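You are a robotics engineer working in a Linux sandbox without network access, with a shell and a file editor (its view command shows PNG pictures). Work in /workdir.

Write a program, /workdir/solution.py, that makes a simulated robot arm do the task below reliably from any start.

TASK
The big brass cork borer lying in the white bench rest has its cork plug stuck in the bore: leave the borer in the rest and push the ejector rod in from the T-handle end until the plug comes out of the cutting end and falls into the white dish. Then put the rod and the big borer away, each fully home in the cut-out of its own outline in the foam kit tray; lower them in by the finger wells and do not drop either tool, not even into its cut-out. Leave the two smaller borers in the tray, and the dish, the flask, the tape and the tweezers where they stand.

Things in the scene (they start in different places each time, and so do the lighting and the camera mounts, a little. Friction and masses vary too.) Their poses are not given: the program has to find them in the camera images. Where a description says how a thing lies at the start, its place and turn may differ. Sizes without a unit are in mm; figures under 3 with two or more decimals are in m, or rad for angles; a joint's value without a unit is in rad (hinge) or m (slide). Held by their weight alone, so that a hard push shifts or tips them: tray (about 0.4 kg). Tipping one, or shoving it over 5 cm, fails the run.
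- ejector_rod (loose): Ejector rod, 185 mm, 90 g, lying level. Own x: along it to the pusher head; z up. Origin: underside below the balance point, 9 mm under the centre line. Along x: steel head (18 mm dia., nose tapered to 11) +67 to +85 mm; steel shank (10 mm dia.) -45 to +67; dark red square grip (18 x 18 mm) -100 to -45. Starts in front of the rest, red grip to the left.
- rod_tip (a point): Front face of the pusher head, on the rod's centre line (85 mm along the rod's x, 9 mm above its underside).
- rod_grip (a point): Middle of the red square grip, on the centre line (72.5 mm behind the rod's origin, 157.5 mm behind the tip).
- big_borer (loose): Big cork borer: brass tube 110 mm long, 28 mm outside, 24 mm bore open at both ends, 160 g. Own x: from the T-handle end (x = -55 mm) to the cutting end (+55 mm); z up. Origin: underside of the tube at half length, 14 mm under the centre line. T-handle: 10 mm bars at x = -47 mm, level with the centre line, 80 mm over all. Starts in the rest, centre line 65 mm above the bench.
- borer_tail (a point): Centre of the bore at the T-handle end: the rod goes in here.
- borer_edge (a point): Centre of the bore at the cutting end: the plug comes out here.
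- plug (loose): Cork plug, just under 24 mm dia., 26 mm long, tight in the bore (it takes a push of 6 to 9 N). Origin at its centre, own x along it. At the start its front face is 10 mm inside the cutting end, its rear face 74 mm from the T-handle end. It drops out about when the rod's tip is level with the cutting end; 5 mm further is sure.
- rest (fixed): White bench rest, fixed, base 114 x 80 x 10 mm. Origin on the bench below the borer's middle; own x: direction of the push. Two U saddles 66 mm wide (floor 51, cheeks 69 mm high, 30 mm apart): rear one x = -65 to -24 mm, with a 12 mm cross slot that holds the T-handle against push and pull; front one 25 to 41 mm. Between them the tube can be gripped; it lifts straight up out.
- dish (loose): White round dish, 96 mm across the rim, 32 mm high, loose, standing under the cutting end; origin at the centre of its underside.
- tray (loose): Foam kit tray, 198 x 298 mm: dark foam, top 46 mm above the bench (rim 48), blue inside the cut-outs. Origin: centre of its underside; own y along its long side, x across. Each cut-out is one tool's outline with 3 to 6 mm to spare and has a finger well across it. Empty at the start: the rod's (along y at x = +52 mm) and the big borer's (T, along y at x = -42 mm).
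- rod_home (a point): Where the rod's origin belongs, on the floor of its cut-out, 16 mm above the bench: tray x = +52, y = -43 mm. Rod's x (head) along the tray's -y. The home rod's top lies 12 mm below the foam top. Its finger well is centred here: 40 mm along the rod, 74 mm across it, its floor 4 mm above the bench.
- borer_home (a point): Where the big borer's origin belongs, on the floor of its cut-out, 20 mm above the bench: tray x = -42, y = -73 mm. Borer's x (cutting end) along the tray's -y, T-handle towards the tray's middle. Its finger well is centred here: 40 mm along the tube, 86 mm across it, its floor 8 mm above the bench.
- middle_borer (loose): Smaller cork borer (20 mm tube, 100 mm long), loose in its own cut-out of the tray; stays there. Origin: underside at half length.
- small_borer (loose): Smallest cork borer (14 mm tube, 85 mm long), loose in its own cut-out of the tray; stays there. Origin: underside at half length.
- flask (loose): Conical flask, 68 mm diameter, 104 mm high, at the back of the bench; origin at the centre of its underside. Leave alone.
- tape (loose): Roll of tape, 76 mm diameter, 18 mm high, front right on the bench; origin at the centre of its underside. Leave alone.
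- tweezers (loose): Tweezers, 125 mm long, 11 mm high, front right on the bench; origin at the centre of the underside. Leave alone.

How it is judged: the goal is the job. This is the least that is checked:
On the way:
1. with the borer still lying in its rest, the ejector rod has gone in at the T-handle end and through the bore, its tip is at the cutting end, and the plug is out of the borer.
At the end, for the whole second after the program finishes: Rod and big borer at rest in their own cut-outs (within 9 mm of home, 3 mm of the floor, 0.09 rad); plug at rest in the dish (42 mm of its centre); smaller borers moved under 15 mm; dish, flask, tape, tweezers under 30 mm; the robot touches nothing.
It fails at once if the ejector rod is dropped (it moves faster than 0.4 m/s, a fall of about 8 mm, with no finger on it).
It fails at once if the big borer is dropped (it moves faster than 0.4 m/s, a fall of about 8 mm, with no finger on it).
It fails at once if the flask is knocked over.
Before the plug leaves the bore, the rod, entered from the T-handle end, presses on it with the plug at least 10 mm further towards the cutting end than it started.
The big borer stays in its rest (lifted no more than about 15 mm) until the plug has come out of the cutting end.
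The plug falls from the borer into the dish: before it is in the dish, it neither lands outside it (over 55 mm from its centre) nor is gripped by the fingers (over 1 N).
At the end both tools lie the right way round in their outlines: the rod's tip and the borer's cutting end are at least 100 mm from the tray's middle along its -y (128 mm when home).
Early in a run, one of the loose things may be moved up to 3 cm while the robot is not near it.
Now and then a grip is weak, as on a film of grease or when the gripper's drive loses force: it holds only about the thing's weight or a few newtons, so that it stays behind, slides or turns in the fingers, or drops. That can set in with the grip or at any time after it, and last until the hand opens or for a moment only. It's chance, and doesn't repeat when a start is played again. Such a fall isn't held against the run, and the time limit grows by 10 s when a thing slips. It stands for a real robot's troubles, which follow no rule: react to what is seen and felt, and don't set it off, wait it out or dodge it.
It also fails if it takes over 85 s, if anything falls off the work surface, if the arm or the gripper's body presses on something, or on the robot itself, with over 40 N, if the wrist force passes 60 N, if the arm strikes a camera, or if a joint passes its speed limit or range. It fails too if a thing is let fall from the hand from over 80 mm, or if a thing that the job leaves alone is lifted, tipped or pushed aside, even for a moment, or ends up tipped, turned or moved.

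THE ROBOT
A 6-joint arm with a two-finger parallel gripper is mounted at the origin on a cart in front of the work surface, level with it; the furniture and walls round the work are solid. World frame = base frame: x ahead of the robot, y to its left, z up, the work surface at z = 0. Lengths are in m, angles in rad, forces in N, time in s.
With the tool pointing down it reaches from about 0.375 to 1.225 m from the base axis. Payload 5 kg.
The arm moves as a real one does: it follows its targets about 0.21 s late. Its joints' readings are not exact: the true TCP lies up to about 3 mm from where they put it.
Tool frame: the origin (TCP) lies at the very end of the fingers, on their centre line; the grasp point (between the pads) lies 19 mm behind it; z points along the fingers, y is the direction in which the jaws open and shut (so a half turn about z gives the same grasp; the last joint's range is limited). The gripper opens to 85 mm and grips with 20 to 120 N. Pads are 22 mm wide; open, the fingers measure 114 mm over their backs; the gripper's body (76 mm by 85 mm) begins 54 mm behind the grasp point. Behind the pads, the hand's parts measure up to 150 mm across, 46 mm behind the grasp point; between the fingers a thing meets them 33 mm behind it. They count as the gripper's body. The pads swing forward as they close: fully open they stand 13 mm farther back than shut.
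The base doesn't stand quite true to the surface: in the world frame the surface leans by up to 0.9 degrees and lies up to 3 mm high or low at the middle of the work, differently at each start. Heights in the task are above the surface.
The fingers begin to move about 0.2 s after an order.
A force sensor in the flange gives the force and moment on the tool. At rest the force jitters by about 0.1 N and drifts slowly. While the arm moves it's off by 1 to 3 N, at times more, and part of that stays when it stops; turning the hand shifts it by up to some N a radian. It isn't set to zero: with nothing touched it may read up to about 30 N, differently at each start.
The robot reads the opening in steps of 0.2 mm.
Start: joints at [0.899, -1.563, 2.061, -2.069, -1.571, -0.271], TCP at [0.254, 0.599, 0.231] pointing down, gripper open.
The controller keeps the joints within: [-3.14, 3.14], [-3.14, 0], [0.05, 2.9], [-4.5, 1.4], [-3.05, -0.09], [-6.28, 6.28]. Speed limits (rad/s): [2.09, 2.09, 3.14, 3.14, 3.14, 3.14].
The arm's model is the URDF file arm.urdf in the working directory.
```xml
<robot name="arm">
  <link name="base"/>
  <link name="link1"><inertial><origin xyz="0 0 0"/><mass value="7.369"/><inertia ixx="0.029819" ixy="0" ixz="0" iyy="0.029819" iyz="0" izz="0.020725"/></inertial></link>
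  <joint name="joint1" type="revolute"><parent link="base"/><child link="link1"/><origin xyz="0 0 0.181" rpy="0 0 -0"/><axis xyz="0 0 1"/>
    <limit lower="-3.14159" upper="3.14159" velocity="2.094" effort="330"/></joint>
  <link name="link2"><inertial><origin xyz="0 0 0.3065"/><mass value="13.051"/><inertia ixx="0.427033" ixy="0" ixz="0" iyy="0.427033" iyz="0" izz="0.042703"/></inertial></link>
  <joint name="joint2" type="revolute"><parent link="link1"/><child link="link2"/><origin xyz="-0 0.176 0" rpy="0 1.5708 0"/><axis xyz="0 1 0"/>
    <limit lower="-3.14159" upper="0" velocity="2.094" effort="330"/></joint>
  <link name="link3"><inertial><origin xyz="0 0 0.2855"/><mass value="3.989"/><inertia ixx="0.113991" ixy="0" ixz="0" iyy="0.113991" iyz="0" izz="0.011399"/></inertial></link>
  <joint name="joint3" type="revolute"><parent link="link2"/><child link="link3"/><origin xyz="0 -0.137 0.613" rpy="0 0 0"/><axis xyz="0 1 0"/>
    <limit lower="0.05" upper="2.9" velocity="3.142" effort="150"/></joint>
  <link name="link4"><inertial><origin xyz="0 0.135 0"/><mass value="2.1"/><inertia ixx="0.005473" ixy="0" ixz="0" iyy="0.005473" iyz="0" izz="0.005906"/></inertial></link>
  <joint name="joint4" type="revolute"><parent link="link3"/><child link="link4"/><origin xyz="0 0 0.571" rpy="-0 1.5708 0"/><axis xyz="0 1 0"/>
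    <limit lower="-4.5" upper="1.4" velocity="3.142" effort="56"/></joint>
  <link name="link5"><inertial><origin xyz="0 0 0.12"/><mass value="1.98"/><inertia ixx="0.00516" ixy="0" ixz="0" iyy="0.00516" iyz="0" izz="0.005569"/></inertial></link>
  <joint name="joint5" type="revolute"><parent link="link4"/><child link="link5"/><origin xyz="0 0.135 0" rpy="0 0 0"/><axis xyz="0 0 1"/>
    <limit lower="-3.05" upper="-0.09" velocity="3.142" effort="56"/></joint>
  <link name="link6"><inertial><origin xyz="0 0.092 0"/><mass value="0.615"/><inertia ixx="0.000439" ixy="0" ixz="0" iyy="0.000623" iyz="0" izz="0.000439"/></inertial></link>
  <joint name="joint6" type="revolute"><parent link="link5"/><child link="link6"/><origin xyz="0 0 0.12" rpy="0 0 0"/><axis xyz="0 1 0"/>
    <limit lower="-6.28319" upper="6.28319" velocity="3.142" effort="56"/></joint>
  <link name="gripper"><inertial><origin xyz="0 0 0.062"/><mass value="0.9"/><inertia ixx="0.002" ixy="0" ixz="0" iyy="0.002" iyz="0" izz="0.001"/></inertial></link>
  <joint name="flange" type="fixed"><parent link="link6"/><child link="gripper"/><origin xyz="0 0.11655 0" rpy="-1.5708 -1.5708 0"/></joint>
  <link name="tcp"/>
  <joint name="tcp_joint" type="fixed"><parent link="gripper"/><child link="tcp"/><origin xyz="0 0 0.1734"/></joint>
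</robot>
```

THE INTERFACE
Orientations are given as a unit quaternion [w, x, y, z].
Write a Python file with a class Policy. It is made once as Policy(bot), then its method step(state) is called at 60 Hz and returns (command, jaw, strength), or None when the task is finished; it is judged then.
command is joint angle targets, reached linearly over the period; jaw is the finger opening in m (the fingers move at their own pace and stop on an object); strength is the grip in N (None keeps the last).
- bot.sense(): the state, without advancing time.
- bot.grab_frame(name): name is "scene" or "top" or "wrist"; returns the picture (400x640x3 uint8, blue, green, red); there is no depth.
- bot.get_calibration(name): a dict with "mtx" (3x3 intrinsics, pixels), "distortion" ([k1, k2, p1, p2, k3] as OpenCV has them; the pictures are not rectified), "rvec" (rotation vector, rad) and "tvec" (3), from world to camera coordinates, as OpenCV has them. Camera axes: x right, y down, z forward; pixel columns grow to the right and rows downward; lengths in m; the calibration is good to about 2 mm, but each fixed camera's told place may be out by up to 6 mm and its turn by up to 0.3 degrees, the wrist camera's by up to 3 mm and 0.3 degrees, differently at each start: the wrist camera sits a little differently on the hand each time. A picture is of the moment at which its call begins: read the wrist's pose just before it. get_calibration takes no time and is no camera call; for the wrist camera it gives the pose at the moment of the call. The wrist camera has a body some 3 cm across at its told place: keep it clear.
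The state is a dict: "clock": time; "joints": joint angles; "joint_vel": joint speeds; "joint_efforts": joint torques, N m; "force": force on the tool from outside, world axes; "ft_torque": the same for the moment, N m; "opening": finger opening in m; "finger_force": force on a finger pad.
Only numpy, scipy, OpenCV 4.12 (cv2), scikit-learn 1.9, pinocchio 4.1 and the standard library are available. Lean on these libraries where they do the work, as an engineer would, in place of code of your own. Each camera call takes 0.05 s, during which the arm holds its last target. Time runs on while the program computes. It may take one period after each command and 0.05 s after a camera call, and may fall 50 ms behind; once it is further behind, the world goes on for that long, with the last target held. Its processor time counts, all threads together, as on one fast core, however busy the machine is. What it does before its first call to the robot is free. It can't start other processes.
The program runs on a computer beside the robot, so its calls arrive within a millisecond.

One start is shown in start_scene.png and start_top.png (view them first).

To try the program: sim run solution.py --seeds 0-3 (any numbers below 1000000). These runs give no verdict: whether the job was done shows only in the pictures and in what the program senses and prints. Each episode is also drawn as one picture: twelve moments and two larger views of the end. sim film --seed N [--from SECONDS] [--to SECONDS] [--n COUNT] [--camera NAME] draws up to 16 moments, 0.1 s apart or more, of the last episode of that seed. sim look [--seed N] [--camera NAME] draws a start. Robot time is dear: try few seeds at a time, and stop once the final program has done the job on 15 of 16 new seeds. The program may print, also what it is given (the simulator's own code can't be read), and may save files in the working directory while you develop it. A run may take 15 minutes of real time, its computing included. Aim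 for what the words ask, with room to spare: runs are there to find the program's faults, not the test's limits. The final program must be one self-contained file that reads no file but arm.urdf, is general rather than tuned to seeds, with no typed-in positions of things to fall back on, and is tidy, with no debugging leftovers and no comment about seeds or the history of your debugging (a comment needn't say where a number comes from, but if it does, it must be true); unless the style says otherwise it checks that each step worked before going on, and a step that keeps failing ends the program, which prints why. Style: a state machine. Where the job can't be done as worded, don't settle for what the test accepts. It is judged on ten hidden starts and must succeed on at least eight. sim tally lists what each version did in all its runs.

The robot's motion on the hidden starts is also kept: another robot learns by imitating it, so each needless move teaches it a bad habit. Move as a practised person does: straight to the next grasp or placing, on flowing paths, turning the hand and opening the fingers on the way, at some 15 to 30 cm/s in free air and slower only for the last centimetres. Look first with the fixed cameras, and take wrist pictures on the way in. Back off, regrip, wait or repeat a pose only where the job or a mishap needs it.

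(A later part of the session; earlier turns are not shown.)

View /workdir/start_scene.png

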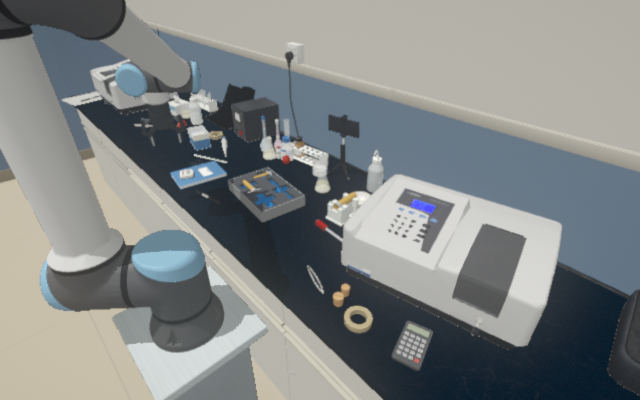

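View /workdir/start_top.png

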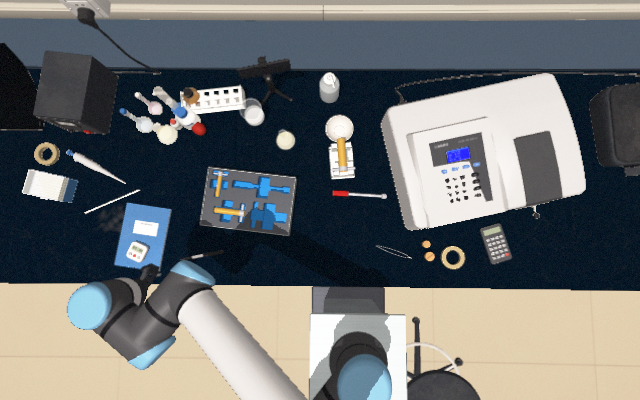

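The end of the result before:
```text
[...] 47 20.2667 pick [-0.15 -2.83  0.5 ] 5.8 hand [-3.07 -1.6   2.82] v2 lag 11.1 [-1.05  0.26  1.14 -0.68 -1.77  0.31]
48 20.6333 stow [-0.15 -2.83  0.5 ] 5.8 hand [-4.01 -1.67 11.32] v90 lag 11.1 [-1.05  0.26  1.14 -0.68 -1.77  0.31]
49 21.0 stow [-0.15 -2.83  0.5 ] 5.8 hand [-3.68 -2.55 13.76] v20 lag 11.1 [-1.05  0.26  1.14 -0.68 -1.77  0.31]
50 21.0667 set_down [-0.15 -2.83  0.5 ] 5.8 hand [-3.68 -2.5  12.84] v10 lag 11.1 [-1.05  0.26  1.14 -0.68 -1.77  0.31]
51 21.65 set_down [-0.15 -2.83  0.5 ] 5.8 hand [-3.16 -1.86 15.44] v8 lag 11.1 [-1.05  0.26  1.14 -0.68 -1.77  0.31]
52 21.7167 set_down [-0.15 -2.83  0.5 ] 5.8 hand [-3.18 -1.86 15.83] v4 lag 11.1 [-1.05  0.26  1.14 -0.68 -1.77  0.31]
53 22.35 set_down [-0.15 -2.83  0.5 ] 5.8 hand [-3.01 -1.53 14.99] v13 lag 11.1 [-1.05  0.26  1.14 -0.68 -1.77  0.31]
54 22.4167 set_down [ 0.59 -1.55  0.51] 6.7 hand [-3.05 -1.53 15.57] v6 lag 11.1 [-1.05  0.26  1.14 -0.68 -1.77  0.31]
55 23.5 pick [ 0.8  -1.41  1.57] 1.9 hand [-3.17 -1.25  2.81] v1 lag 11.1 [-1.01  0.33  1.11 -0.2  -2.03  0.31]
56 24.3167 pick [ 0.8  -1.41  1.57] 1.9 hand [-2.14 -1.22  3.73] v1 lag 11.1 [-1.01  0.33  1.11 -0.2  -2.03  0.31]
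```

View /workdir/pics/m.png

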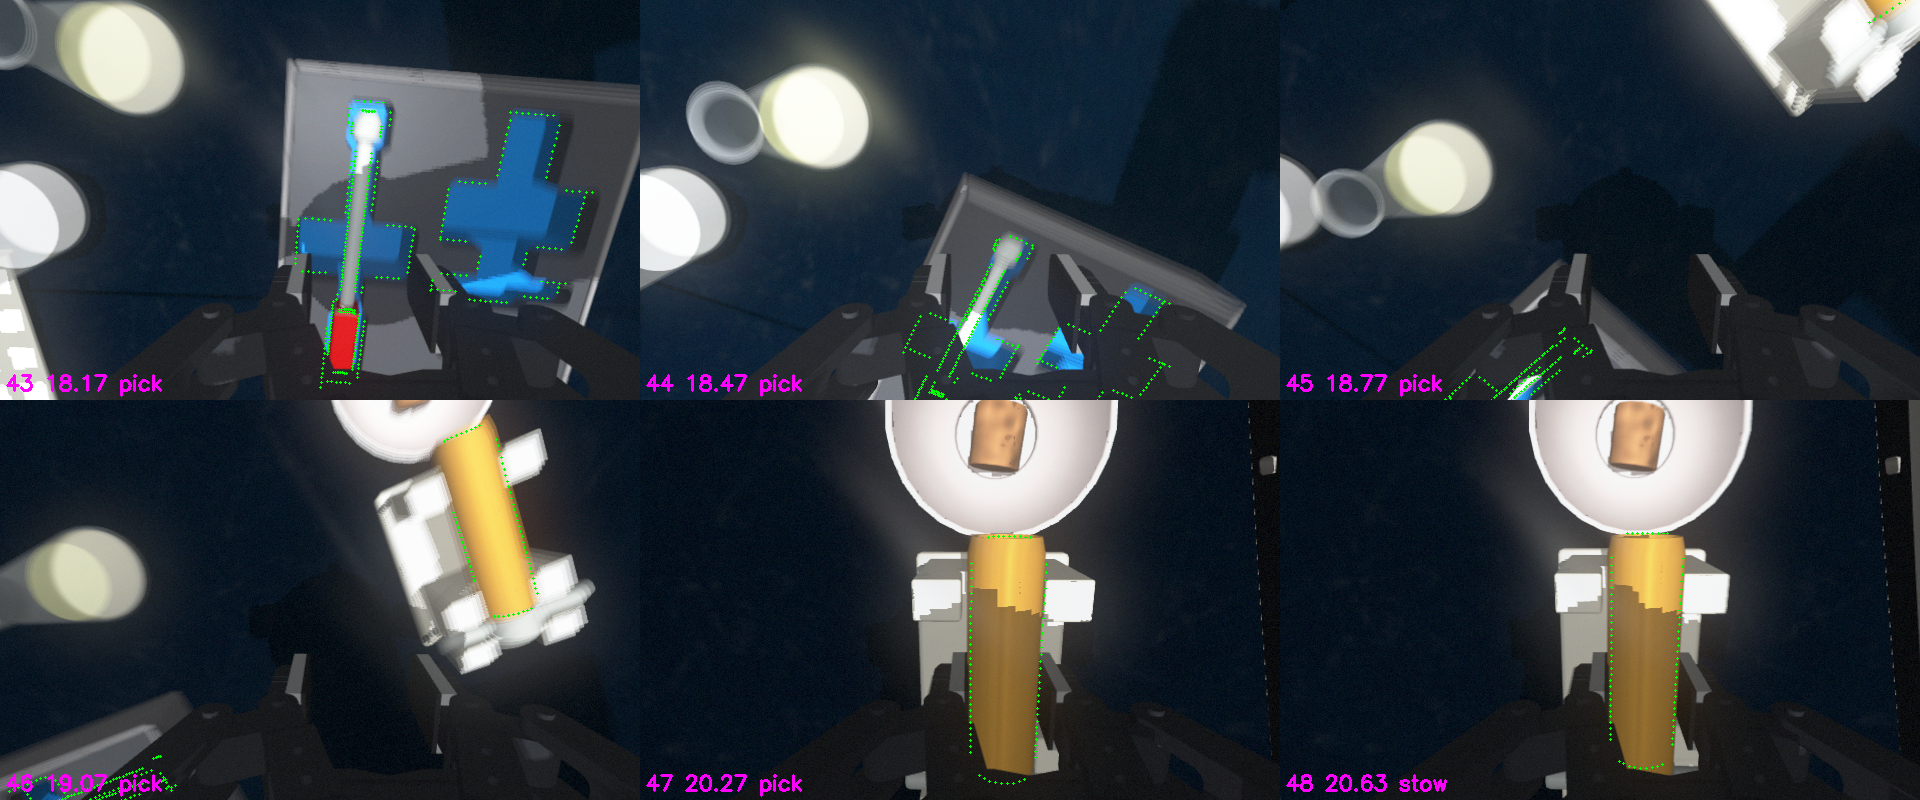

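```bash
cd /workdir && python - <<'E'
s=open('solution.py').read()
def rep(a,b):
    global s
    assert s.count(a)==1,a;s=s.replace(a,b)
rep('''        speed = GENTLE if self.scene.level[grasp.tool] else CAREFUL / 2
        yield from self.move(self.grasp_pose(grasp), speed, overlap=0.08, limit=12)
''','''        level = self.scene.level[grasp.tool]
        # The rest leaves the borer no play, so sharp pictures on the way down replace the blurred ones.
        again = level and grasp.tool is BORER
        if again:
            self.scene.put(BORER, self.scene.pose(BORER), spread=3 * MM)
            self.next_picture = self.now + 0.12
        yield from self.move(lambda: self.grasp_pose(grasp), GENTLE if level else CAREFUL / 2,
                             overlap=0.08, limit=12, look=look if again else None, every=0.2)
''')
open('solution.py','w').write(s)
E
sim run dev/dbg.py --seeds 405,15 | grep -v drawn; python - <<E
from dev.replay import *
for n in sorted(glob.glob('/workdir/data/run_*'))[-2:]:
  L,P=load(n);peaks(L)
  r=scene([p for p in P if p[4]=='push'][0]).pose(S.BORER)
  for i,p in enumerate(P[:-1]):
    h=arm.forward(p[1]['joints'])
    if p[1]['clock']>15 and p[4]=='pick' and np.linalg.norm((h-r)[:3,3])<.15:
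        s=scene(P[i+1]);d=S.inverse(r)@s.pose(S.BORER);v=(arm.forward(p[1]['joints']+1e-3*p[1]['joint_vel'])[:3,3]-h[:3,3])*1e6
        print(i,p[1]['clock'],p[4],d[:3,3]*1e3,'%.1f'%(S.heading(d)*1e3),'hand',(S.inverse(r)@h)[:3,3]*1e3,'v',v.round());t=p[1]['clock']
  trace(L,t-.25,t+.15,2)
E
```

```text
seed 405: ran (26.0 s, 0.07 s of it while the program computed)
  peaks (forces smoothed over 0.04 s; joint_speed as a share of its limit): {'wrist_N': 21.45, 'joint_speed': 0.6}
  printed:
    0.00 survey rod sc 
    /workdir/data/run_1799225415_76890
    0.18 pick rod sc 
      grasp [540.99 152.58  -3.32] [-1.75 -0.   -0.  ] bench -4.8
    3.77 push rod sc [-1.18  0.28  1.1  -0.1  -1.39  0.25 -4.74 -0.22 -2.41]
      rest [665.26  25.88  46.49] -55.972208727721195 top [-4.05  0.    1.5  -0.34 -4.49  2.85 10.49]
    8.75 withdraw rod sc 
    9.78 set_down rod sc 
      touch dz 0.08
    12.55 pick rod sc 
      grasp [527.42  81.51  -4.27] [-1.76  0.   -0.  ] bench -5.2
      13.82 inhand [ 1.32 -0.36 -0.02  0.27 -0.56]
    13.82 stow rod sc 
      15.63 inhand [ 0.51 -0.12 -1.09 35.58 -2.06]
      touch dz -0.83
    17.62 pick borer sc 
      borer in rest frame [ 0.76 -0.57  1.64] 1.7979963229667357
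      grasp [662.98  25.43  50.12] [-0.05  0.   -0.  ] bench -3.0
    20.15 stow borer sc 
      touch dz -1.73
    Done at 24.7 s: plug in the dish, rod and borer home.
seed 15: ran (24.42 s, 0.08 s of it while the program computed)
  peaks (forces smoothed over 0.04 s; joint_speed as a share of its limit): {'wrist_N': 14.36, 'joint_speed': 0.59}
  printed:
    0.00 survey rod sc 
    /workdir/data/run_1799225416_85013
    0.20 pick rod sc 
      grasp [428.7  147.44   0.92] [-1.43  0.    0.  ] bench -0.6
    3.77 push rod sc [ 1.99  0.93  1.61  2.88  0.85 -0.82 -0.56  2.59  1.02]
      rest [669.57 104.74  50.09] 8.41034610639928 top [ 2.15 -0.06  0.54 -0.08  1.21  0.03 11.67]
    8.55 withdraw rod sc 
    9.58 set_down rod sc 
      touch dz -0.08
    12.18 pick rod sc 
      grasp [439.36  75.69   0.28] [-1.43  0.    0.  ] bench -0.7
    13.47 stow rod sc 
      13.83 inhand [ 0.26 -0.04 -0.61 23.73 -1.18]
      14.13 inhand [ 0.48 -0.1  -1.47 27.11 -1.15]
      14.45 inhand [ 0.42 -0.08 -1.48 25.32 -1.1 ]
      14.77 inhand [ 0.42 -0.08 -1.47 25.68 -1.03]
      touch dz 2.72
    16.90 pick borer sc 
      borer in rest frame [ 1.19 -0.03 -1.11] -0.2077586232790459
      grasp [667.77 104.69  51.  ] [0.01 0.01 0.  ] bench -2.0
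    19.13 stow borer sc 
      touch dz -0.02
    Done at 23.1 s: plug in the dish, rod and borer home.
2 run
peaks [(3.67, 'pick', 34), (12.3, 'set_down', 14), (13.72, 'pick', 28), (16.87, 'stow', 9), (20.05, 'pick', 21), (23.55, 'stow', 12)]
46 18.85 pick [-0.41 -2.82  0.27] 3.5 hand [-20.88  81.85  65.06] v [  50. -275.    7.]
47 19.2667 pick [ 0.56 -0.72  0.45] 2.7 hand [-3.07  0.12 45.4 ] v [   1.  -43. -146.]
48 19.4667 pick [ 0.66 -0.61  0.96] 2.1 hand [-3.1  -2.26 21.52] v [  3.   5. -91.]
49 19.6667 pick [ 0.76 -0.57  1.64] 1.8 hand [-2.51 -0.88  6.87] v [  0.   2. -49.]
50 20.1 pick [ 0.76 -0.57  1.64] 1.8 hand [-2.2  -0.59  3.75] v [-1.  1. -0.]
19.85 pick [662.8  25.4  49.8] -0.05 v2 [0. 0. 0.] [0. 0. 0.] 42.0 0
19.88 pick [662.8  25.4  49.7] -0.05 v1 [ 0.  -0.   0.2] [ 0.02 -0.   -0.01] 42.0 0
19.92 pick [662.9  25.4  49.8] -0.05 v3 [-0.4  0.4 -0.1] [ 0.01 -0.01 -0.01] 42.0 0
19.95 pick [662.9  25.4  49.9] -0.05 v4 [ 0.   0.3 -0.1] [ 0.01 -0.01 -0.01] 40.5 0
19.98 pick [662.9  25.4  50. ] -0.05 v3 [0.  0.3 0. ] [-0.   -0.   -0.01] 36.2 0
20.02 pick [663.   25.4  50. ] -0.05 v3 [-0.   0.3  0. ] [ 0.01 -0.   -0.02] 31.1 0
20.05 pick [663.   25.4  50.1] -0.05 v18 [-9.1  1.  18.5] [0.22 2.36 0.03] 27.0 46
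20.08 pick [663.   25.4  50.2] -0.05 v1 [-3.1  0.7  4. ] [0.19 0.88 0.07] 27.0 44
20.17 stow [663.   25.4  50.2] -0.05 v2 [-1.8 -0.2  3.8] [0.05 0.56 0.05] 27.0 44
20.20 stow [663.   25.4  50.2] -0.05 v1 [-1.5  0.2  3.3] [0.04 0.53 0.06] 27.0 44
20.23 stow [663.   25.4  50.3] -0.05 v3 [-0.5 -0.2  0.4] [-0.03  0.24  0.03] 27.0 44
peaks [(3.67, 'pick', 33), (11.93, 'set_down', 17), (16.17, 'stow', 15), (19.03, 'pick', 23), (22.0, 'stow', 12)]
44 17.8167 pick [ 1.97 -1.46 -0.8 ] 14.8 hand [-24.84  90.72  63.5 ] v [  64. -246.    6.]
45 18.25 pick [ 1.27 -0.08 -1.14] -0.7 hand [-1.59  3.87 44.28] v [  14.  -69. -145.]
46 18.45 pick [ 1.2  -0.05 -1.13] -0.6 hand [-1.08 -0.88 20.36] v [ -2.   1. -90.]
47 18.65 pick [ 1.19 -0.03 -1.11] -0.2 hand [-1.72 -0.14  5.23] v [ -2.   1. -48.]
48 19.0833 pick [ 1.19 -0.03 -1.11] -0.2 hand [-1.74 -0.05  1.09] v [-0. -1. -0.]
18.83 pick [667.7 104.7  51.3] 0.01 v4 [0. 0. 0.] [0. 0. 0.] 42.0 0
18.87 pick [667.7 104.7  51.2] 0.01 v3 [ 0.1 -0.3  0.4] [ 0.   -0.02 -0.01] 42.0 0
18.90 pick [667.8 104.7  51.1] 0.01 v1 [ 0.1 -0.   0.4] [ 0.01 -0.02  0.  ] 42.0 0
18.93 pick [667.8 104.7  51.1] 0.01 v1 [-0.  -0.1  0.2] [ 0.01 -0.01 -0.  ] 40.5 0
18.97 pick [667.8 104.7  51. ] 0.01 v2 [ 0.1 -0.1  0.2] [ 0.02 -0.02 -0.01] 36.2 0
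19.00 pick [667.8 104.7  51. ] 0.01 v2 [ 0.1 -0.4  0. ] [ 0.01 -0.01  0.  ] 31.1 0
19.03 pick [667.8 104.7  51. ] 0.01 v19 [-8.7 -0.4 20.9] [0.13 2.43 0.05] 26.8 46
19.07 pick [667.8 104.7  51.2] 0.01 v1 [-4.5 -0.1  6.1] [0.11 1.28 0.04] 26.8 44
19.15 stow [667.8 104.7  51.2] 0.01 v1 [-3.5 -0.4  6. ] [-0.03  0.92  0.02] 26.8 44
19.18 stow [667.8 104.7  51.2] 0.01 v2 [-3.1 -0.4  5.8] [-0.02  0.85  0.03] 26.8 44
19.22 stow [667.8 104.7  51.2] 0.01 v3 [-1.5 -0.9  2.1] [-0.04  0.39  0.02] 26.8 44
```

```bash
cd /workdir && md5sum solution.py; sim run solution.py --seeds 500-503 | grep -v drawn && python -m dev.ends 500 501 502 503
```

View /workdir/pics/m.png

```text
b464ddedec0e1c626edb6a7b06364f47  solution.py
seed 500: stopped at 2.91 s: the force at the wrist passed 60 N (2.91 s, 0.15 s of it while the program computed)
  peaks (forces smoothed over 0.04 s; joint_speed as a share of its limit): {'wrist_N': 62.22, 'joint_speed': 0.35}
  printed:
    2.9 s, PICK: ran into something
seed 501: ran (25.75 s, 0.1 s of it while the program computed)
  peaks (forces smoothed over 0.04 s; joint_speed as a share of its limit): {'wrist_N': 11.39, 'joint_speed': 0.65}
  printed:
    Done at 24.4 s: plug in the dish, rod and borer home.
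seed 502: ran (27.85 s, 0.13 s of it while the program computed)
  peaks (forces smoothed over 0.04 s; joint_speed as a share of its limit): {'wrist_N': 16.02, 'joint_speed': 0.71}
  printed:
    3.9 s, PUSH: the rod has moved in the fingers
    Done at 26.6 s: plug in the dish, rod and borer home.
seed 503: ran (26.21 s, 0.12 s of it while the program computed)
  peaks (forces smoothed over 0.04 s; joint_speed as a share of its limit): {'wrist_N': 15.68, 'joint_speed': 0.54}
  printed:
    Done at 24.9 s: plug in the dish, rod and borer home.
4 run
```

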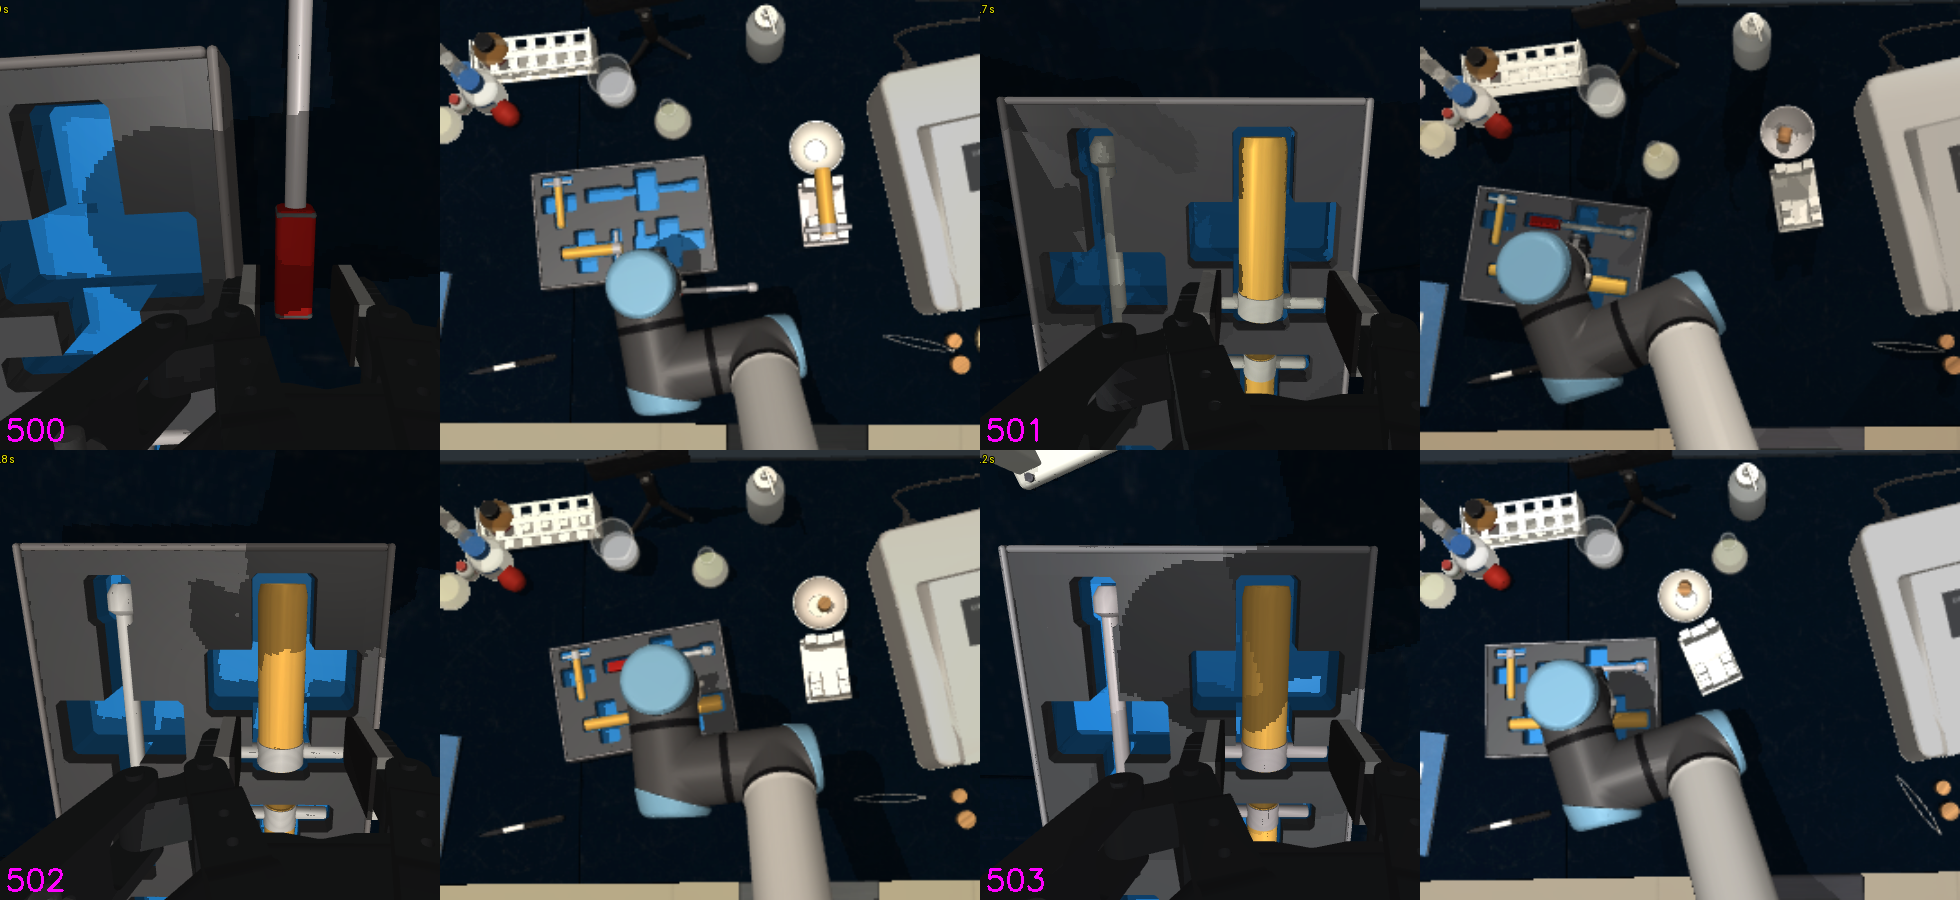

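```bash
cd /workdir && md5sum solution.py; sim run dev/dbg.py --seeds 500 | grep -v drawn; python - <<E
from dev.maha import *
L,P=load()
def gap(s):
    d=S.inverse(s.pose(S.TRAY))@s.pose(S.ROD)
    return [np.round(S.apply(d,(x,0,0))[:2]*1e3) for x in (-.1,-.0725,0,.085)],round(S.heading(d),2)
for p in P:print(p[0],p[1]['clock'],gap(scene(p)),arm.forward(p[1]['joints'])[:3,3]*1e3)
sheet(P,1.5,4,cols=3,k=1)
print('other starts: grip in tray frame (start, at grasp)')
for n,L,P in runs(60):
    q=[p for p in P if p[4]=='push']
    if q:print(n[-6:],gap(scene(P[1]))[0][1],gap(scene(q[0]))[0][1],gap(scene(q[0]))[1])
E
grep -n "gap_to_rest\|KNUCKLE_ROOM\|grasp_pose\|over_tray" solution.py
```

View /workdir/pics/m.png

```text
b464ddedec0e1c626edb6a7b06364f47  solution.py
seed 500: stopped at 2.89 s: the force at the wrist passed 60 N (2.89 s, 0.12 s of it while the program computed)
  peaks (forces smoothed over 0.04 s; joint_speed as a share of its limit): {'wrist_N': 61.78, 'joint_speed': 0.35}
  printed:
    0.00 survey rod sc 
    /workdir/data/run_1799226301_67500
    0.23 pick rod sc 
    2.9 s, PICK: ran into something
1 run
top 0.0 ([array([-100.,    0.]), array([-72.,   0.]), array([0., 0.]), array([85.,  0.])], np.float64(0.0)) [253.61 598.5  231.34]
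wrist 0.05 ([array([-138.,  -40.]), array([-140.,  -67.]), array([-144., -139.]), array([-150., -224.])], np.float64(-1.64)) [253.62 598.5  231.34]
wrist 0.25 ([array([-138.,  -40.]), array([-140.,  -67.]), array([-144., -139.]), array([-150., -224.])], np.float64(-1.64)) [253.61 598.5  231.35]
wrist 0.55 ([array([-138.,  -40.]), array([-140.,  -67.]), array([-144., -139.]), array([-150., -224.])], np.float64(-1.64)) [260.72 586.81 227.66]
wrist 0.85 ([array([-138.,  -40.]), array([-140.,  -67.]), array([-144., -139.]), array([-150., -224.])], np.float64(-1.64)) [290.01 538.33 212.26]
wrist 1.15 ([array([-138.,  -40.]), array([-140.,  -67.]), array([-144., -139.]), array([-150., -224.])], np.float64(-1.64)) [321.99 484.42 195.1 ]
wrist 1.45 ([array([-138.,  -40.]), array([-140.,  -67.]), array([-144., -139.]), array([-150., -224.])], np.float64(-1.64)) [353.93 430.42 177.89]
wrist 1.75 ([array([-148.,  -36.]), array([-149.,  -64.]), array([-154., -136.]), array([-159., -221.])], np.float64(-1.63)) [380.15 377.38 160.85]
top 1.8333 ([array([-148.,  -37.]), array([-149.,  -65.]), array([-154., -137.]), array([-160., -222.])], np.float64(-1.63)) [386.14 362.75 156.04]
wrist 2.05 ([array([-147.,  -37.]), array([-149.,  -64.]), array([-154., -137.]), array([-159., -222.])], np.float64(-1.63)) [407.81 324.4  143.54]
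wrist 2.35 ([array([-138.,  -40.]), array([-140.,  -68.]), array([-144., -140.]), array([-148., -225.])], np.float64(-1.63)) [438.75 272.14 121.27]
wrist 2.55 ([array([-122.,  -29.]), array([-123.,  -56.]), array([-127., -129.]), array([-132., -214.])], np.float64(-1.63)) [449.34 257.02  88.72]
wrist 2.6667 ([array([-122.,  -29.]), array([-123.,  -57.]), array([-127., -129.]), array([-132., -214.])], np.float64(-1.62)) [457.38 261.78  67.79]
other starts: grip in tray frame (start, at grasp)
_85013 [-155. -213.] [-154. -213.] -1.61
_76890 [   2. -262.] [   2. -261.] -1.71
_43960 [-143. -299.] [-164. -303.] -1.86
6_9475 [-112. -225.] [-112. -224.] -0.98
_33234 [  86. -309.] [ 106. -314.] -1.48
_85264 [  48. -317.] [  63. -338.] -1.39
_25240 [ -93. -307.] [ -72. -302.] -0.99
_10262 [  59. -229.] [  65. -242.] -1.85
_98581 [-206. -198.] [-205. -195.] -1.26
_22978 [   5. -276.] [ -10. -287.] -1.84
_63848 [ -57. -214.] [ -62. -241.] -1.63
_39802 [ -29. -245.] [ -31. -245.] -1.65
_84734 [-138. -167.] [-154. -165.] -1.18
_45042 [  -4. -283.] [  -5. -284.] -1.86
_61183 [  -5. -273.] [  14. -268.] -1.5
_81503 [ -68. -249.] [ -51. -246.] -1.8
_73172 [  -4. -222.] [  -4. -222.] -2.0
_69579 [ -31. -364.] [ -32. -363.] -1.71
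_61322 [ -45. -247.] [ -28. -256.] -1.55
_53638 [-108. -258.] [-112. -256.] -1.75
5_7341 [  39. -212.] [  63. -220.] -1.85
_31650 [ -14. -211.] [ -14. -212.] -1.63
_23703 [  28. -251.] [  41. -237.] -1.37
_15799 [ -49. -308.] [ -29. -314.] -1.81
656:KNUCKLE_ROOM = 0.055       # the hand needs this much to each side at the rest's height
788:                          ignore=lambda points: self.over_tray(points, tray))
806:        offset = (inverse(self.hand) @ self.grasp_pose(grasp))[:3, 3]
964:    def grasp_pose(self, grasp, height=0.0):
968:            gap = self.gap_to_rest(tool @ grasp.centre)
969:            roll = np.sign(gap) * np.clip((KNUCKLE_ROOM - abs(gap)) / (REST_TOP - ROD_AXIS), 0.0, 0.5)
973:    def gap_to_rest(self, pose):
1004:        yield from self.move(lambda: self.grasp_pose(grasp, height), FAST, ramp=0.4, overlap=0.4, look=look)
1006:            yield from self.move(lambda: self.grasp_pose(grasp, 0.028), 0.18, look=look, every=0.2)
1019:        yield from self.move(lambda: self.grasp_pose(grasp), GENTLE if level else CAREFUL / 2,
1040:        if self.goal[2, 3] > self.grasp_pose(BY_GRIP, 0.04)[2, 3]:
1041:            yield from self.move(self.grasp_pose(BY_GRIP, 0.028), BRISK)
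1042:        yield from self.move(self.grasp_pose(BY_GRIP), CAREFUL, overlap=0.08, limit=12)
1050:        yield from self.move(self.grasp_pose(grasp, 0.003), BRISK, overlap=0.25, limit=12)
1051:        yield from self.move(self.grasp_pose(grasp), CAREFUL, ramp=0.2, overlap=0.05, limit=12)
1121:            gaps = [abs(self.gap_to_rest(place @ grasp.centre)) for grasp in (BY_GRIP, BY_SHANK)]
1123:            if min(gaps) > KNUCKLE_ROOM + 0.005 and not self.over_tray(rear_end, tray).any():
1251:    def over_tray(points, tray):
1333:            return self.over_tray(points, tray) & (apply(inverse(tray), points)[..., 1] > 0.005)
```

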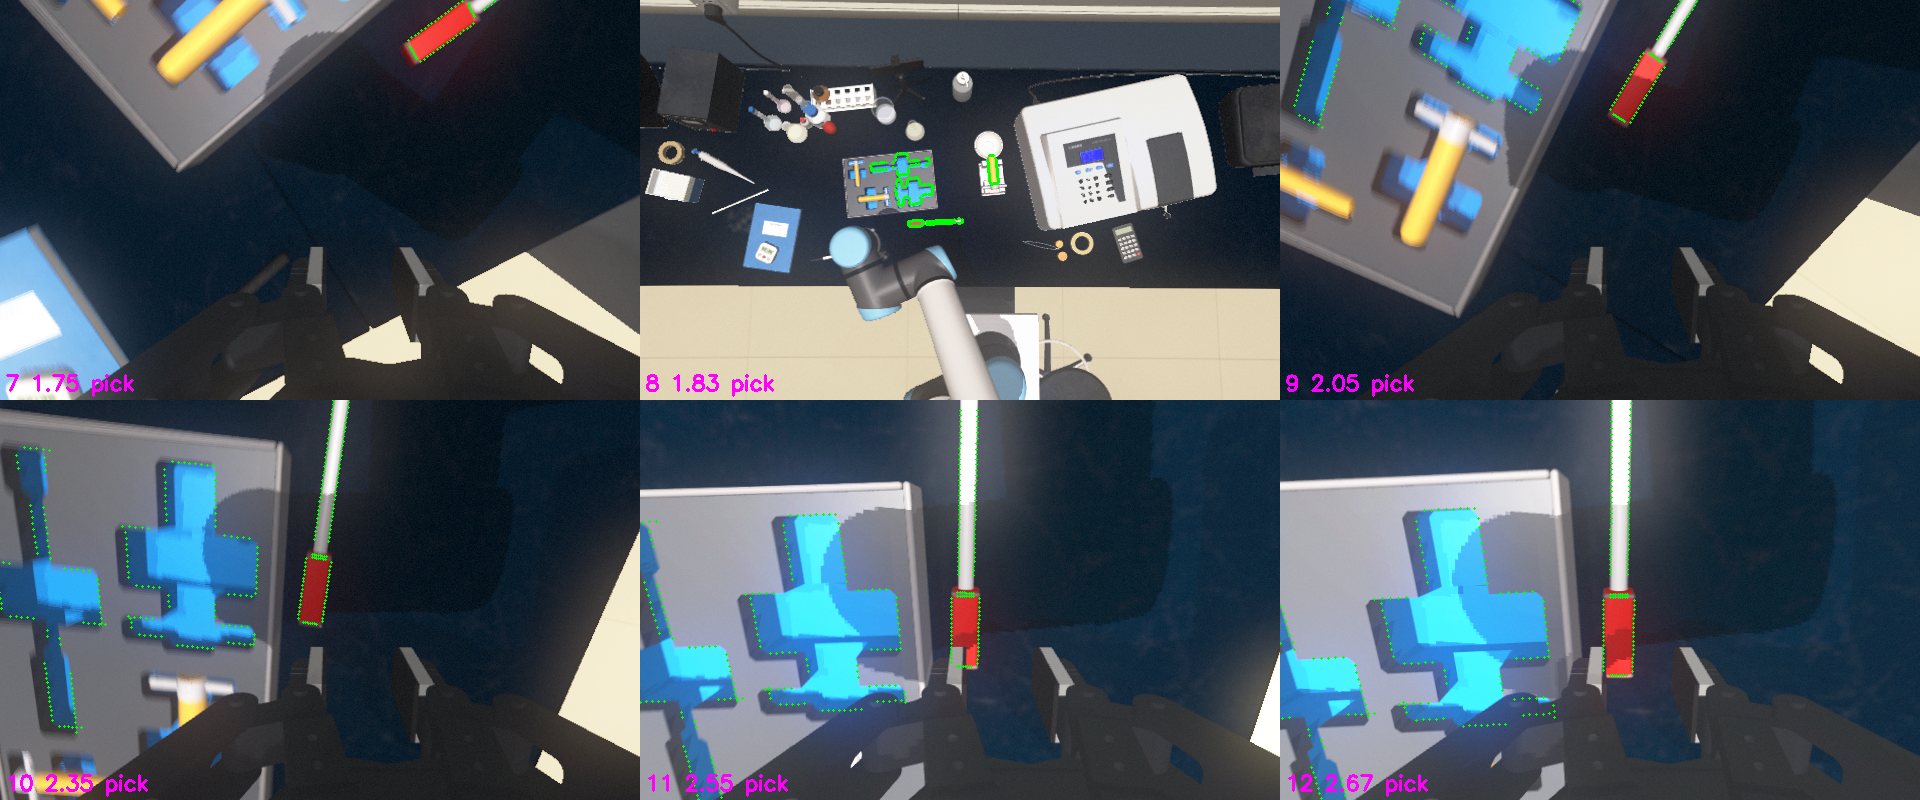

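```bash
cd /workdir && python - <<'E'
s=open('solution.py').read()
def rep(a,b):
    global s
    assert s.count(a)==1,a;s=s.replace(a,b)
rep('''REST_REAR, REST_HALF_WIDTH, REST_TOP = -0.065, 0.033, 0.069
TRAY_HALF_SIZE = np.array([0.099, 0.149])
KNUCKLE_ROOM = 0.055       # the hand needs this much to each side at the rest's height
''','''TRAY_HALF_SIZE = np.array([0.099, 0.149])
TRAY_CORNERS = [(*TRAY_HALF_SIZE * signs, 0) for signs in ((1, 1), (1, -1), (-1, -1), (-1, 1), (1, 1))]
# Walls that the rod may lie beside: their outline, height and the room the hand needs to its side.
REST_WALL = np.linspace((-0.065, -0.033, 0), (-0.065, 0.033, 0), 12), 0.069, 0.055
TRAY_WALL = np.vstack(np.linspace(TRAY_CORNERS[:-1], TRAY_CORNERS[1:], 50)), 0.048, 0.050
MAX_LEAN = 0.5
''')
a=s.index('    def grasp_pose(self');b=s.index('    def reach_for(self')
s=s[:a]+'''    def grasp_pose(self, grasp, back=0.0):
        """The hand's pose for a grasp, drawn `back` along the fingers."""
        tool = self.scene.pose(grasp.tool)
        free_rod = grasp.tool is ROD and not self.rod_in_bore()
        hand = tool @ grasp.hand(self.lean_needed(tool @ grasp.centre) if free_rod else 0.0)
        return raised(hand, max(self.bench_height(hand) + 0.5 * MM - hand[2, 3], 0.0)) @ frame((0, 0, -back))

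    def lean_needed(self, centre, margin=0.0):
        """The roll about a grasp's centre that leans the hand clear of the rest and the tray."""
        tray = self.scene.pose(TRAY)
        walls = [(self.scene.pose(BORER) if self.rest is None else self.rest, REST_WALL)]
        if not self.over_tray(centre[:3, 3], tray):
            walls.append((tray, TRAY_WALL))
        rolls = []
        for pose, (outline, height, room) in walls:
            local = apply(inverse(centre) @ pose, outline)
            gap = min(local[np.abs(local[:, 0]) < 0.028, 1], key=abs, default=1.0)
            rolls.append(np.sign(gap) * np.clip((room + margin - abs(gap)) / (height - ROD_AXIS), 0, MAX_LEAN))
        return max(rolls, key=abs)

'''+s[b:]
rep('''            gaps = [abs(self.gap_to_rest(place @ grasp.centre)) for grasp in (BY_GRIP, BY_SHANK)]
''','''            leans = [self.lean_needed(place @ grasp.centre, 0.005) for grasp in (BY_GRIP, BY_SHANK)]
''')
rep('''            if min(gaps) > KNUCKLE_ROOM + 0.005 and not''','''            if not any(leans) and not''')
rep('''        height = 0.065 if grasp.tool is BORER else 0.12
        yield from self.move(lambda: self.grasp_pose(grasp, height), FAST''','''        back = 0.065 if grasp.tool is BORER else 0.12
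        yield from self.move(lambda: self.grasp_pose(grasp, back), FAST''')
open('solution.py','w').write(s)
E
grep -n "REST_REAR\|REST_TOP\|KNUCKLE\|gap_to_rest" solution.py; awk 'length>112' solution.py
sim run dev/dbg.py --seeds 500,9 | grep -v drawn; python - <<E
from dev.replay import *
for n in sorted(glob.glob('/workdir/data/run_*'))[-2:]:
  L,P=load(n);peaks(L)
  t=[p for p in P if p[4]=='push'][0];r=[p for p in P if p[4]=='stow'][0]
  print(n[-6:],'tray shift',(S.inverse(scene(t).pose(S.TRAY))@scene(P[-1]).pose(S.TRAY))[:2,3]*1e3)
  trace(L,2.3,5.0,6)
E
sim film --seed 500 --from 2.2 --to 5.2 --n 16 --camera wrist
```

```text
seed 500: ran (25.36 s, 0.11 s of it while the program computed)
  peaks (forces smoothed over 0.04 s; joint_speed as a share of its limit): {'wrist_N': 12.36, 'joint_speed': 0.8}
  printed:
    0.00 survey rod sc 
    /workdir/data/run_1799226428_63307
    0.23 pick rod sc 
      grasp [462.81 267.74   6.16] [-1.51  0.02 -0.5 ] bench -4.1
    3.71 push rod sc [ -1.3    1.91  -0.45  -3.2   -2.79  -0.2   -2.98 -11.9    0.22]
      rest [616.56  -2.36  50.09] 96.77868645631038 top [-0.32  3.29 -0.74 -4.1  -0.83 -0.01  7.5 ]
    8.69 withdraw rod sc 
    9.72 set_down rod sc 
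      9.79 inhand [ 0.05  0.04 -0.09 23.41 -7.96]
      9.79 inhand [  1.34   0.05  -0.52 -50.85  -1.34]
      touch dz 3.75
    12.76 pick rod sc 
      grasp [431.43 186.27  -2.38] [-1.12 -0.01 -0.  ] bench -3.3
    14.06 stow rod sc 
      touch dz -0.17
    17.56 pick borer sc 
      borer in rest frame [1.03 1.1  1.22] 1.9486310914994756
      grasp [614.49  -1.42  53.29] [ 0.1  -0.01 -0.  ] bench 0.2
    19.89 stow borer sc 
      touch dz -0.31
    Done at 24.1 s: plug in the dish, rod and borer home.
seed 9: stopped at 14.74 s: the force at the wrist passed 60 N (14.74 s, 0.11 s of it while the program computed)
  peaks (forces smoothed over 0.04 s; joint_speed as a share of its limit): {'wrist_N': 80.13, 'joint_speed': 0.78}
  printed:
    0.00 survey rod sc 
    /workdir/data/run_1799226429_71813
    0.23 pick rod sc 
      grasp [540.78 115.29   7.04] [-1.41  0.06 -0.4 ] bench -1.9
    3.81 push rod sc [-1.4   0.13  0.8  -1.19 -2.57  0.37 -2.28 -2.24  9.94]
      rest [638.67 118.65  48.08] 230.91086305728388 top [ 1.29  3.18 -1.38 -3.18  0.48 -1.76  4.57]
    8.78 withdraw rod sc 
    9.81 set_down rod sc 
      9.88 inhand [ 0.05  0.29 -0.11 36.05 -6.81]
      9.88 inhand [  0.37   0.1   -2.85 -24.17  -1.44]
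      touch dz 0.62
    13.18 pick rod sc 
      grasp [526.14  35.47  -1.07] [-1.11 -0.    0.01] bench -2.0
    14.47 stow rod sc 
    14.6 s, STOW: ran into something
2 run
peaks [(3.61, 'pick', 14), (12.51, 'set_down', 15), (19.79, 'pick', 22), (22.91, 'stow', 12)]
_63307 tray shift [0.76 0.38]
2.31 pick [429.5 278.4 125.4] -1.32 v197 [0. 0. 0.] [0. 0. 0.] 29.1 0
2.46 pick [427.1 260.6 100.7] -1.46 v185 [-5.5 -4.1 -0.6] [-0.17  0.79 -0.04] 29.1 0
2.56 pick [430.3 257.3  84.3] -1.50 v182 [-2.2 -2.2  1.8] [-0.23  0.54 -0.08] 29.1 0
2.76 pick [447.3 265.8  49. ] -1.51 v152 [-3.  -1.1 -1.4] [-0.12  0.89  0.02] 29.1 0
2.86 pick [449.2 267.   37. ] -1.51 v94 [-3.4  0.1 -0.2] [-0.21  0.89  0.01] 29.1 0
2.96 pick [451.  267.3  29.8] -1.51 v60 [-3.  -1.5  1.1] [-0.22  0.84 -0.01] 29.1 0
3.06 pick [453.5 267.5  24.1] -1.51 v69 [-2.8 -1.4  1.5] [-0.25  0.85 -0.02] 29.1 0
3.16 pick [456.9 267.6  17.6] -1.51 v74 [-3.3 -0.5  0.5] [-0.23  0.81 -0.02] 29.1 0
3.26 pick [460.1 267.7  11.6] -1.51 v58 [-2.5 -0.3  0.7] [-0.24  0.82 -0.04] 29.1 0
3.36 pick [462.  267.7   7.9] -1.51 v26 [-2.2 -0.5  0.6] [-0.22  0.81 -0.03] 29.1 0
3.46 pick [462.6 267.7   6.5] -1.51 v6 [-3.4 -0.6  0.8] [-0.25  0.81 -0.04] 29.1 0
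3.56 pick [462.8 267.7   6.3] -1.51 v7 [-2.3 -0.9  4.9] [-0.18  0.06 -0.01] 23.0 1
3.66 push [463.2 267.8   6.6] -1.51 v1 [-4.5 -1.6  8.7] [-0.33  0.06 -0.1 ] 15.7 83
3.81 push [463.1 267.8   6.7] -1.51 v7 [-2.7 -0.8  0.6] [-0.24  0.64 -0.02] 15.7 82
3.91 push [462.7 267.7   9.5] -1.51 v57 [-3.  -0.7 -2.1] [-0.17  1.02 -0.02] 15.7 82
4.01 push [462.8 267.7  18.3] -1.51 v117 [-2.9 -1.2 -2. ] [-0.17  1.   -0.04] 15.7 82
4.16 push [463.2 267.8  38.9] -1.51 v143 [-2.3 -0.9 -0.4] [-0.14  0.94 -0.02] 15.7 82
4.26 push [462.3 267.1  52.5] -1.50 v125 [-1.7 -0.4 -1.2] [-0.1   0.84 -0.  ] 15.7 82
4.41 push [453.1 259.4  63.9] -1.43 v128 [-3.7  1.4 -1.2] [0.03 0.89 0.08] 15.7 82
4.51 push [441.8 247.9  65.8] -1.34 v193 [-3.2  2.   1.1] [0.07 0.93 0.08] 15.7 82
4.61 push [428.5 231.6  66.4] -1.22 v225 [-3.3  0.1 -0.6] [0.11 0.96 0.1 ] 15.7 82
4.76 push [409.3 201.6  66.7] -1.02 v245 [-4.4  2.  -2.6] [0.23 1.02 0.12] 15.5 82
4.86 push [398.2 178.8  66.6] -0.88 v261 [-2.8  1.8 -3.1] [0.25 1.03 0.13] 15.5 82
peaks [(3.71, 'pick', 17), (14.38, 'pick', 18)]
picture: /workdir/pics/part_5_500.png
Traceback (most recent call last):
  File "<stdin>", line 4, in <module>
IndexError: list index out of range
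```

```bash
cd /workdir && sim film --seed 9 --from 13.9 --to 14.8 --n 10 --camera wrist; python - <<E
from dev.replay import *
for n in ('63307','71813'):
  L,P=load(n)
  v=np.array([l[0]['joint_vel'] for l in L])/[2.09,2.09,3.14,3.14,3.14,3.14];t=np.array([l[0]['clock'] for l in L])
  print(n,[(round(t[abs(v[:,j]).argmax()],2),round(abs(v[:,j]).max(),2)) for j in range(6)])
  inhand(P)
trace(L,14.1,14.8,1)
E
cp $(ls -t pics/part_*_9.png | head -1) pics/m.png
```

View /workdir/pics/m.png

```text
picture: /workdir/pics/part_6_9.png
63307 [(np.float64(10.41), np.float64(0.41)), (np.float64(2.66), np.float64(0.52)), (np.float64(2.34), np.float64(0.28)), (np.float64(2.66), np.float64(0.8)), (np.float64(1.74), np.float64(0.12)), (np.float64(5.14), np.float64(0.69))]
13 ref 0.018 [-0.07 -1.4   0.1   0.05  7.68]
   4.0 push [ 0.   0.1 14.5] ;   4.3 push [ 0.   0.1 13.6] ;   4.6 push [ 0.   0.1 16. ] ;   4.9 push [ 0.   0.1 16.8] ;   5.2 push [ 0.   0.1 10.5] ;   5.5 push [ 0.   0.1 11.5] ;   5.8 push [ 0.   0.1 11.1] ;   6.1 push [ 0.   0.1 10.9] ;   6.4 push [0.  0.1 5. ] ;   6.7 push [ 0.2  0.3 -0.4] ;   6.9 push [ 0.2  0.3 -0.4] ;   7.1 push [ 0.2  0.3 -0.4] ;   7.3 push [ 0.1  0.3 -0.5] ;   7.5 push [ 0.1  0.3 -0.5] ;   7.8 push [ 0.1  0.3 -0.4] ;   8.0 push [ 0.1  0.3 -0.4] ;   8.2 push [ 0.6  0.2 -0.4] ;   9.7 set_down [ 0.  -0.1 23. ] DOUBT;34 ref 0.01 [ 0.67 -0.02 -0.02  0.19 -1.39]
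   14.4 stow [ 0.1 -0.4  6.9] ;   14.7 stow [ 0.1 -0.5  7.9] ;   15.0 stow [ 0.1 -0.4  4.2] ;   15.3 stow [ 0.1 -0.5  2.7] ;
Traceback (most recent call last):
  File "<stdin>", line 6, in <module>
  File "/workdir/dev/replay.py", line 21, in inhand
    c=R[0];print('   %.1f'%p[1]['clock'],p[4],None if c is None else np.round(c[[0,2,3]]*1e3,1),'DOUBT' if o.doubts else '',end=';')
      ~^^^
IndexError: list index out of range
```

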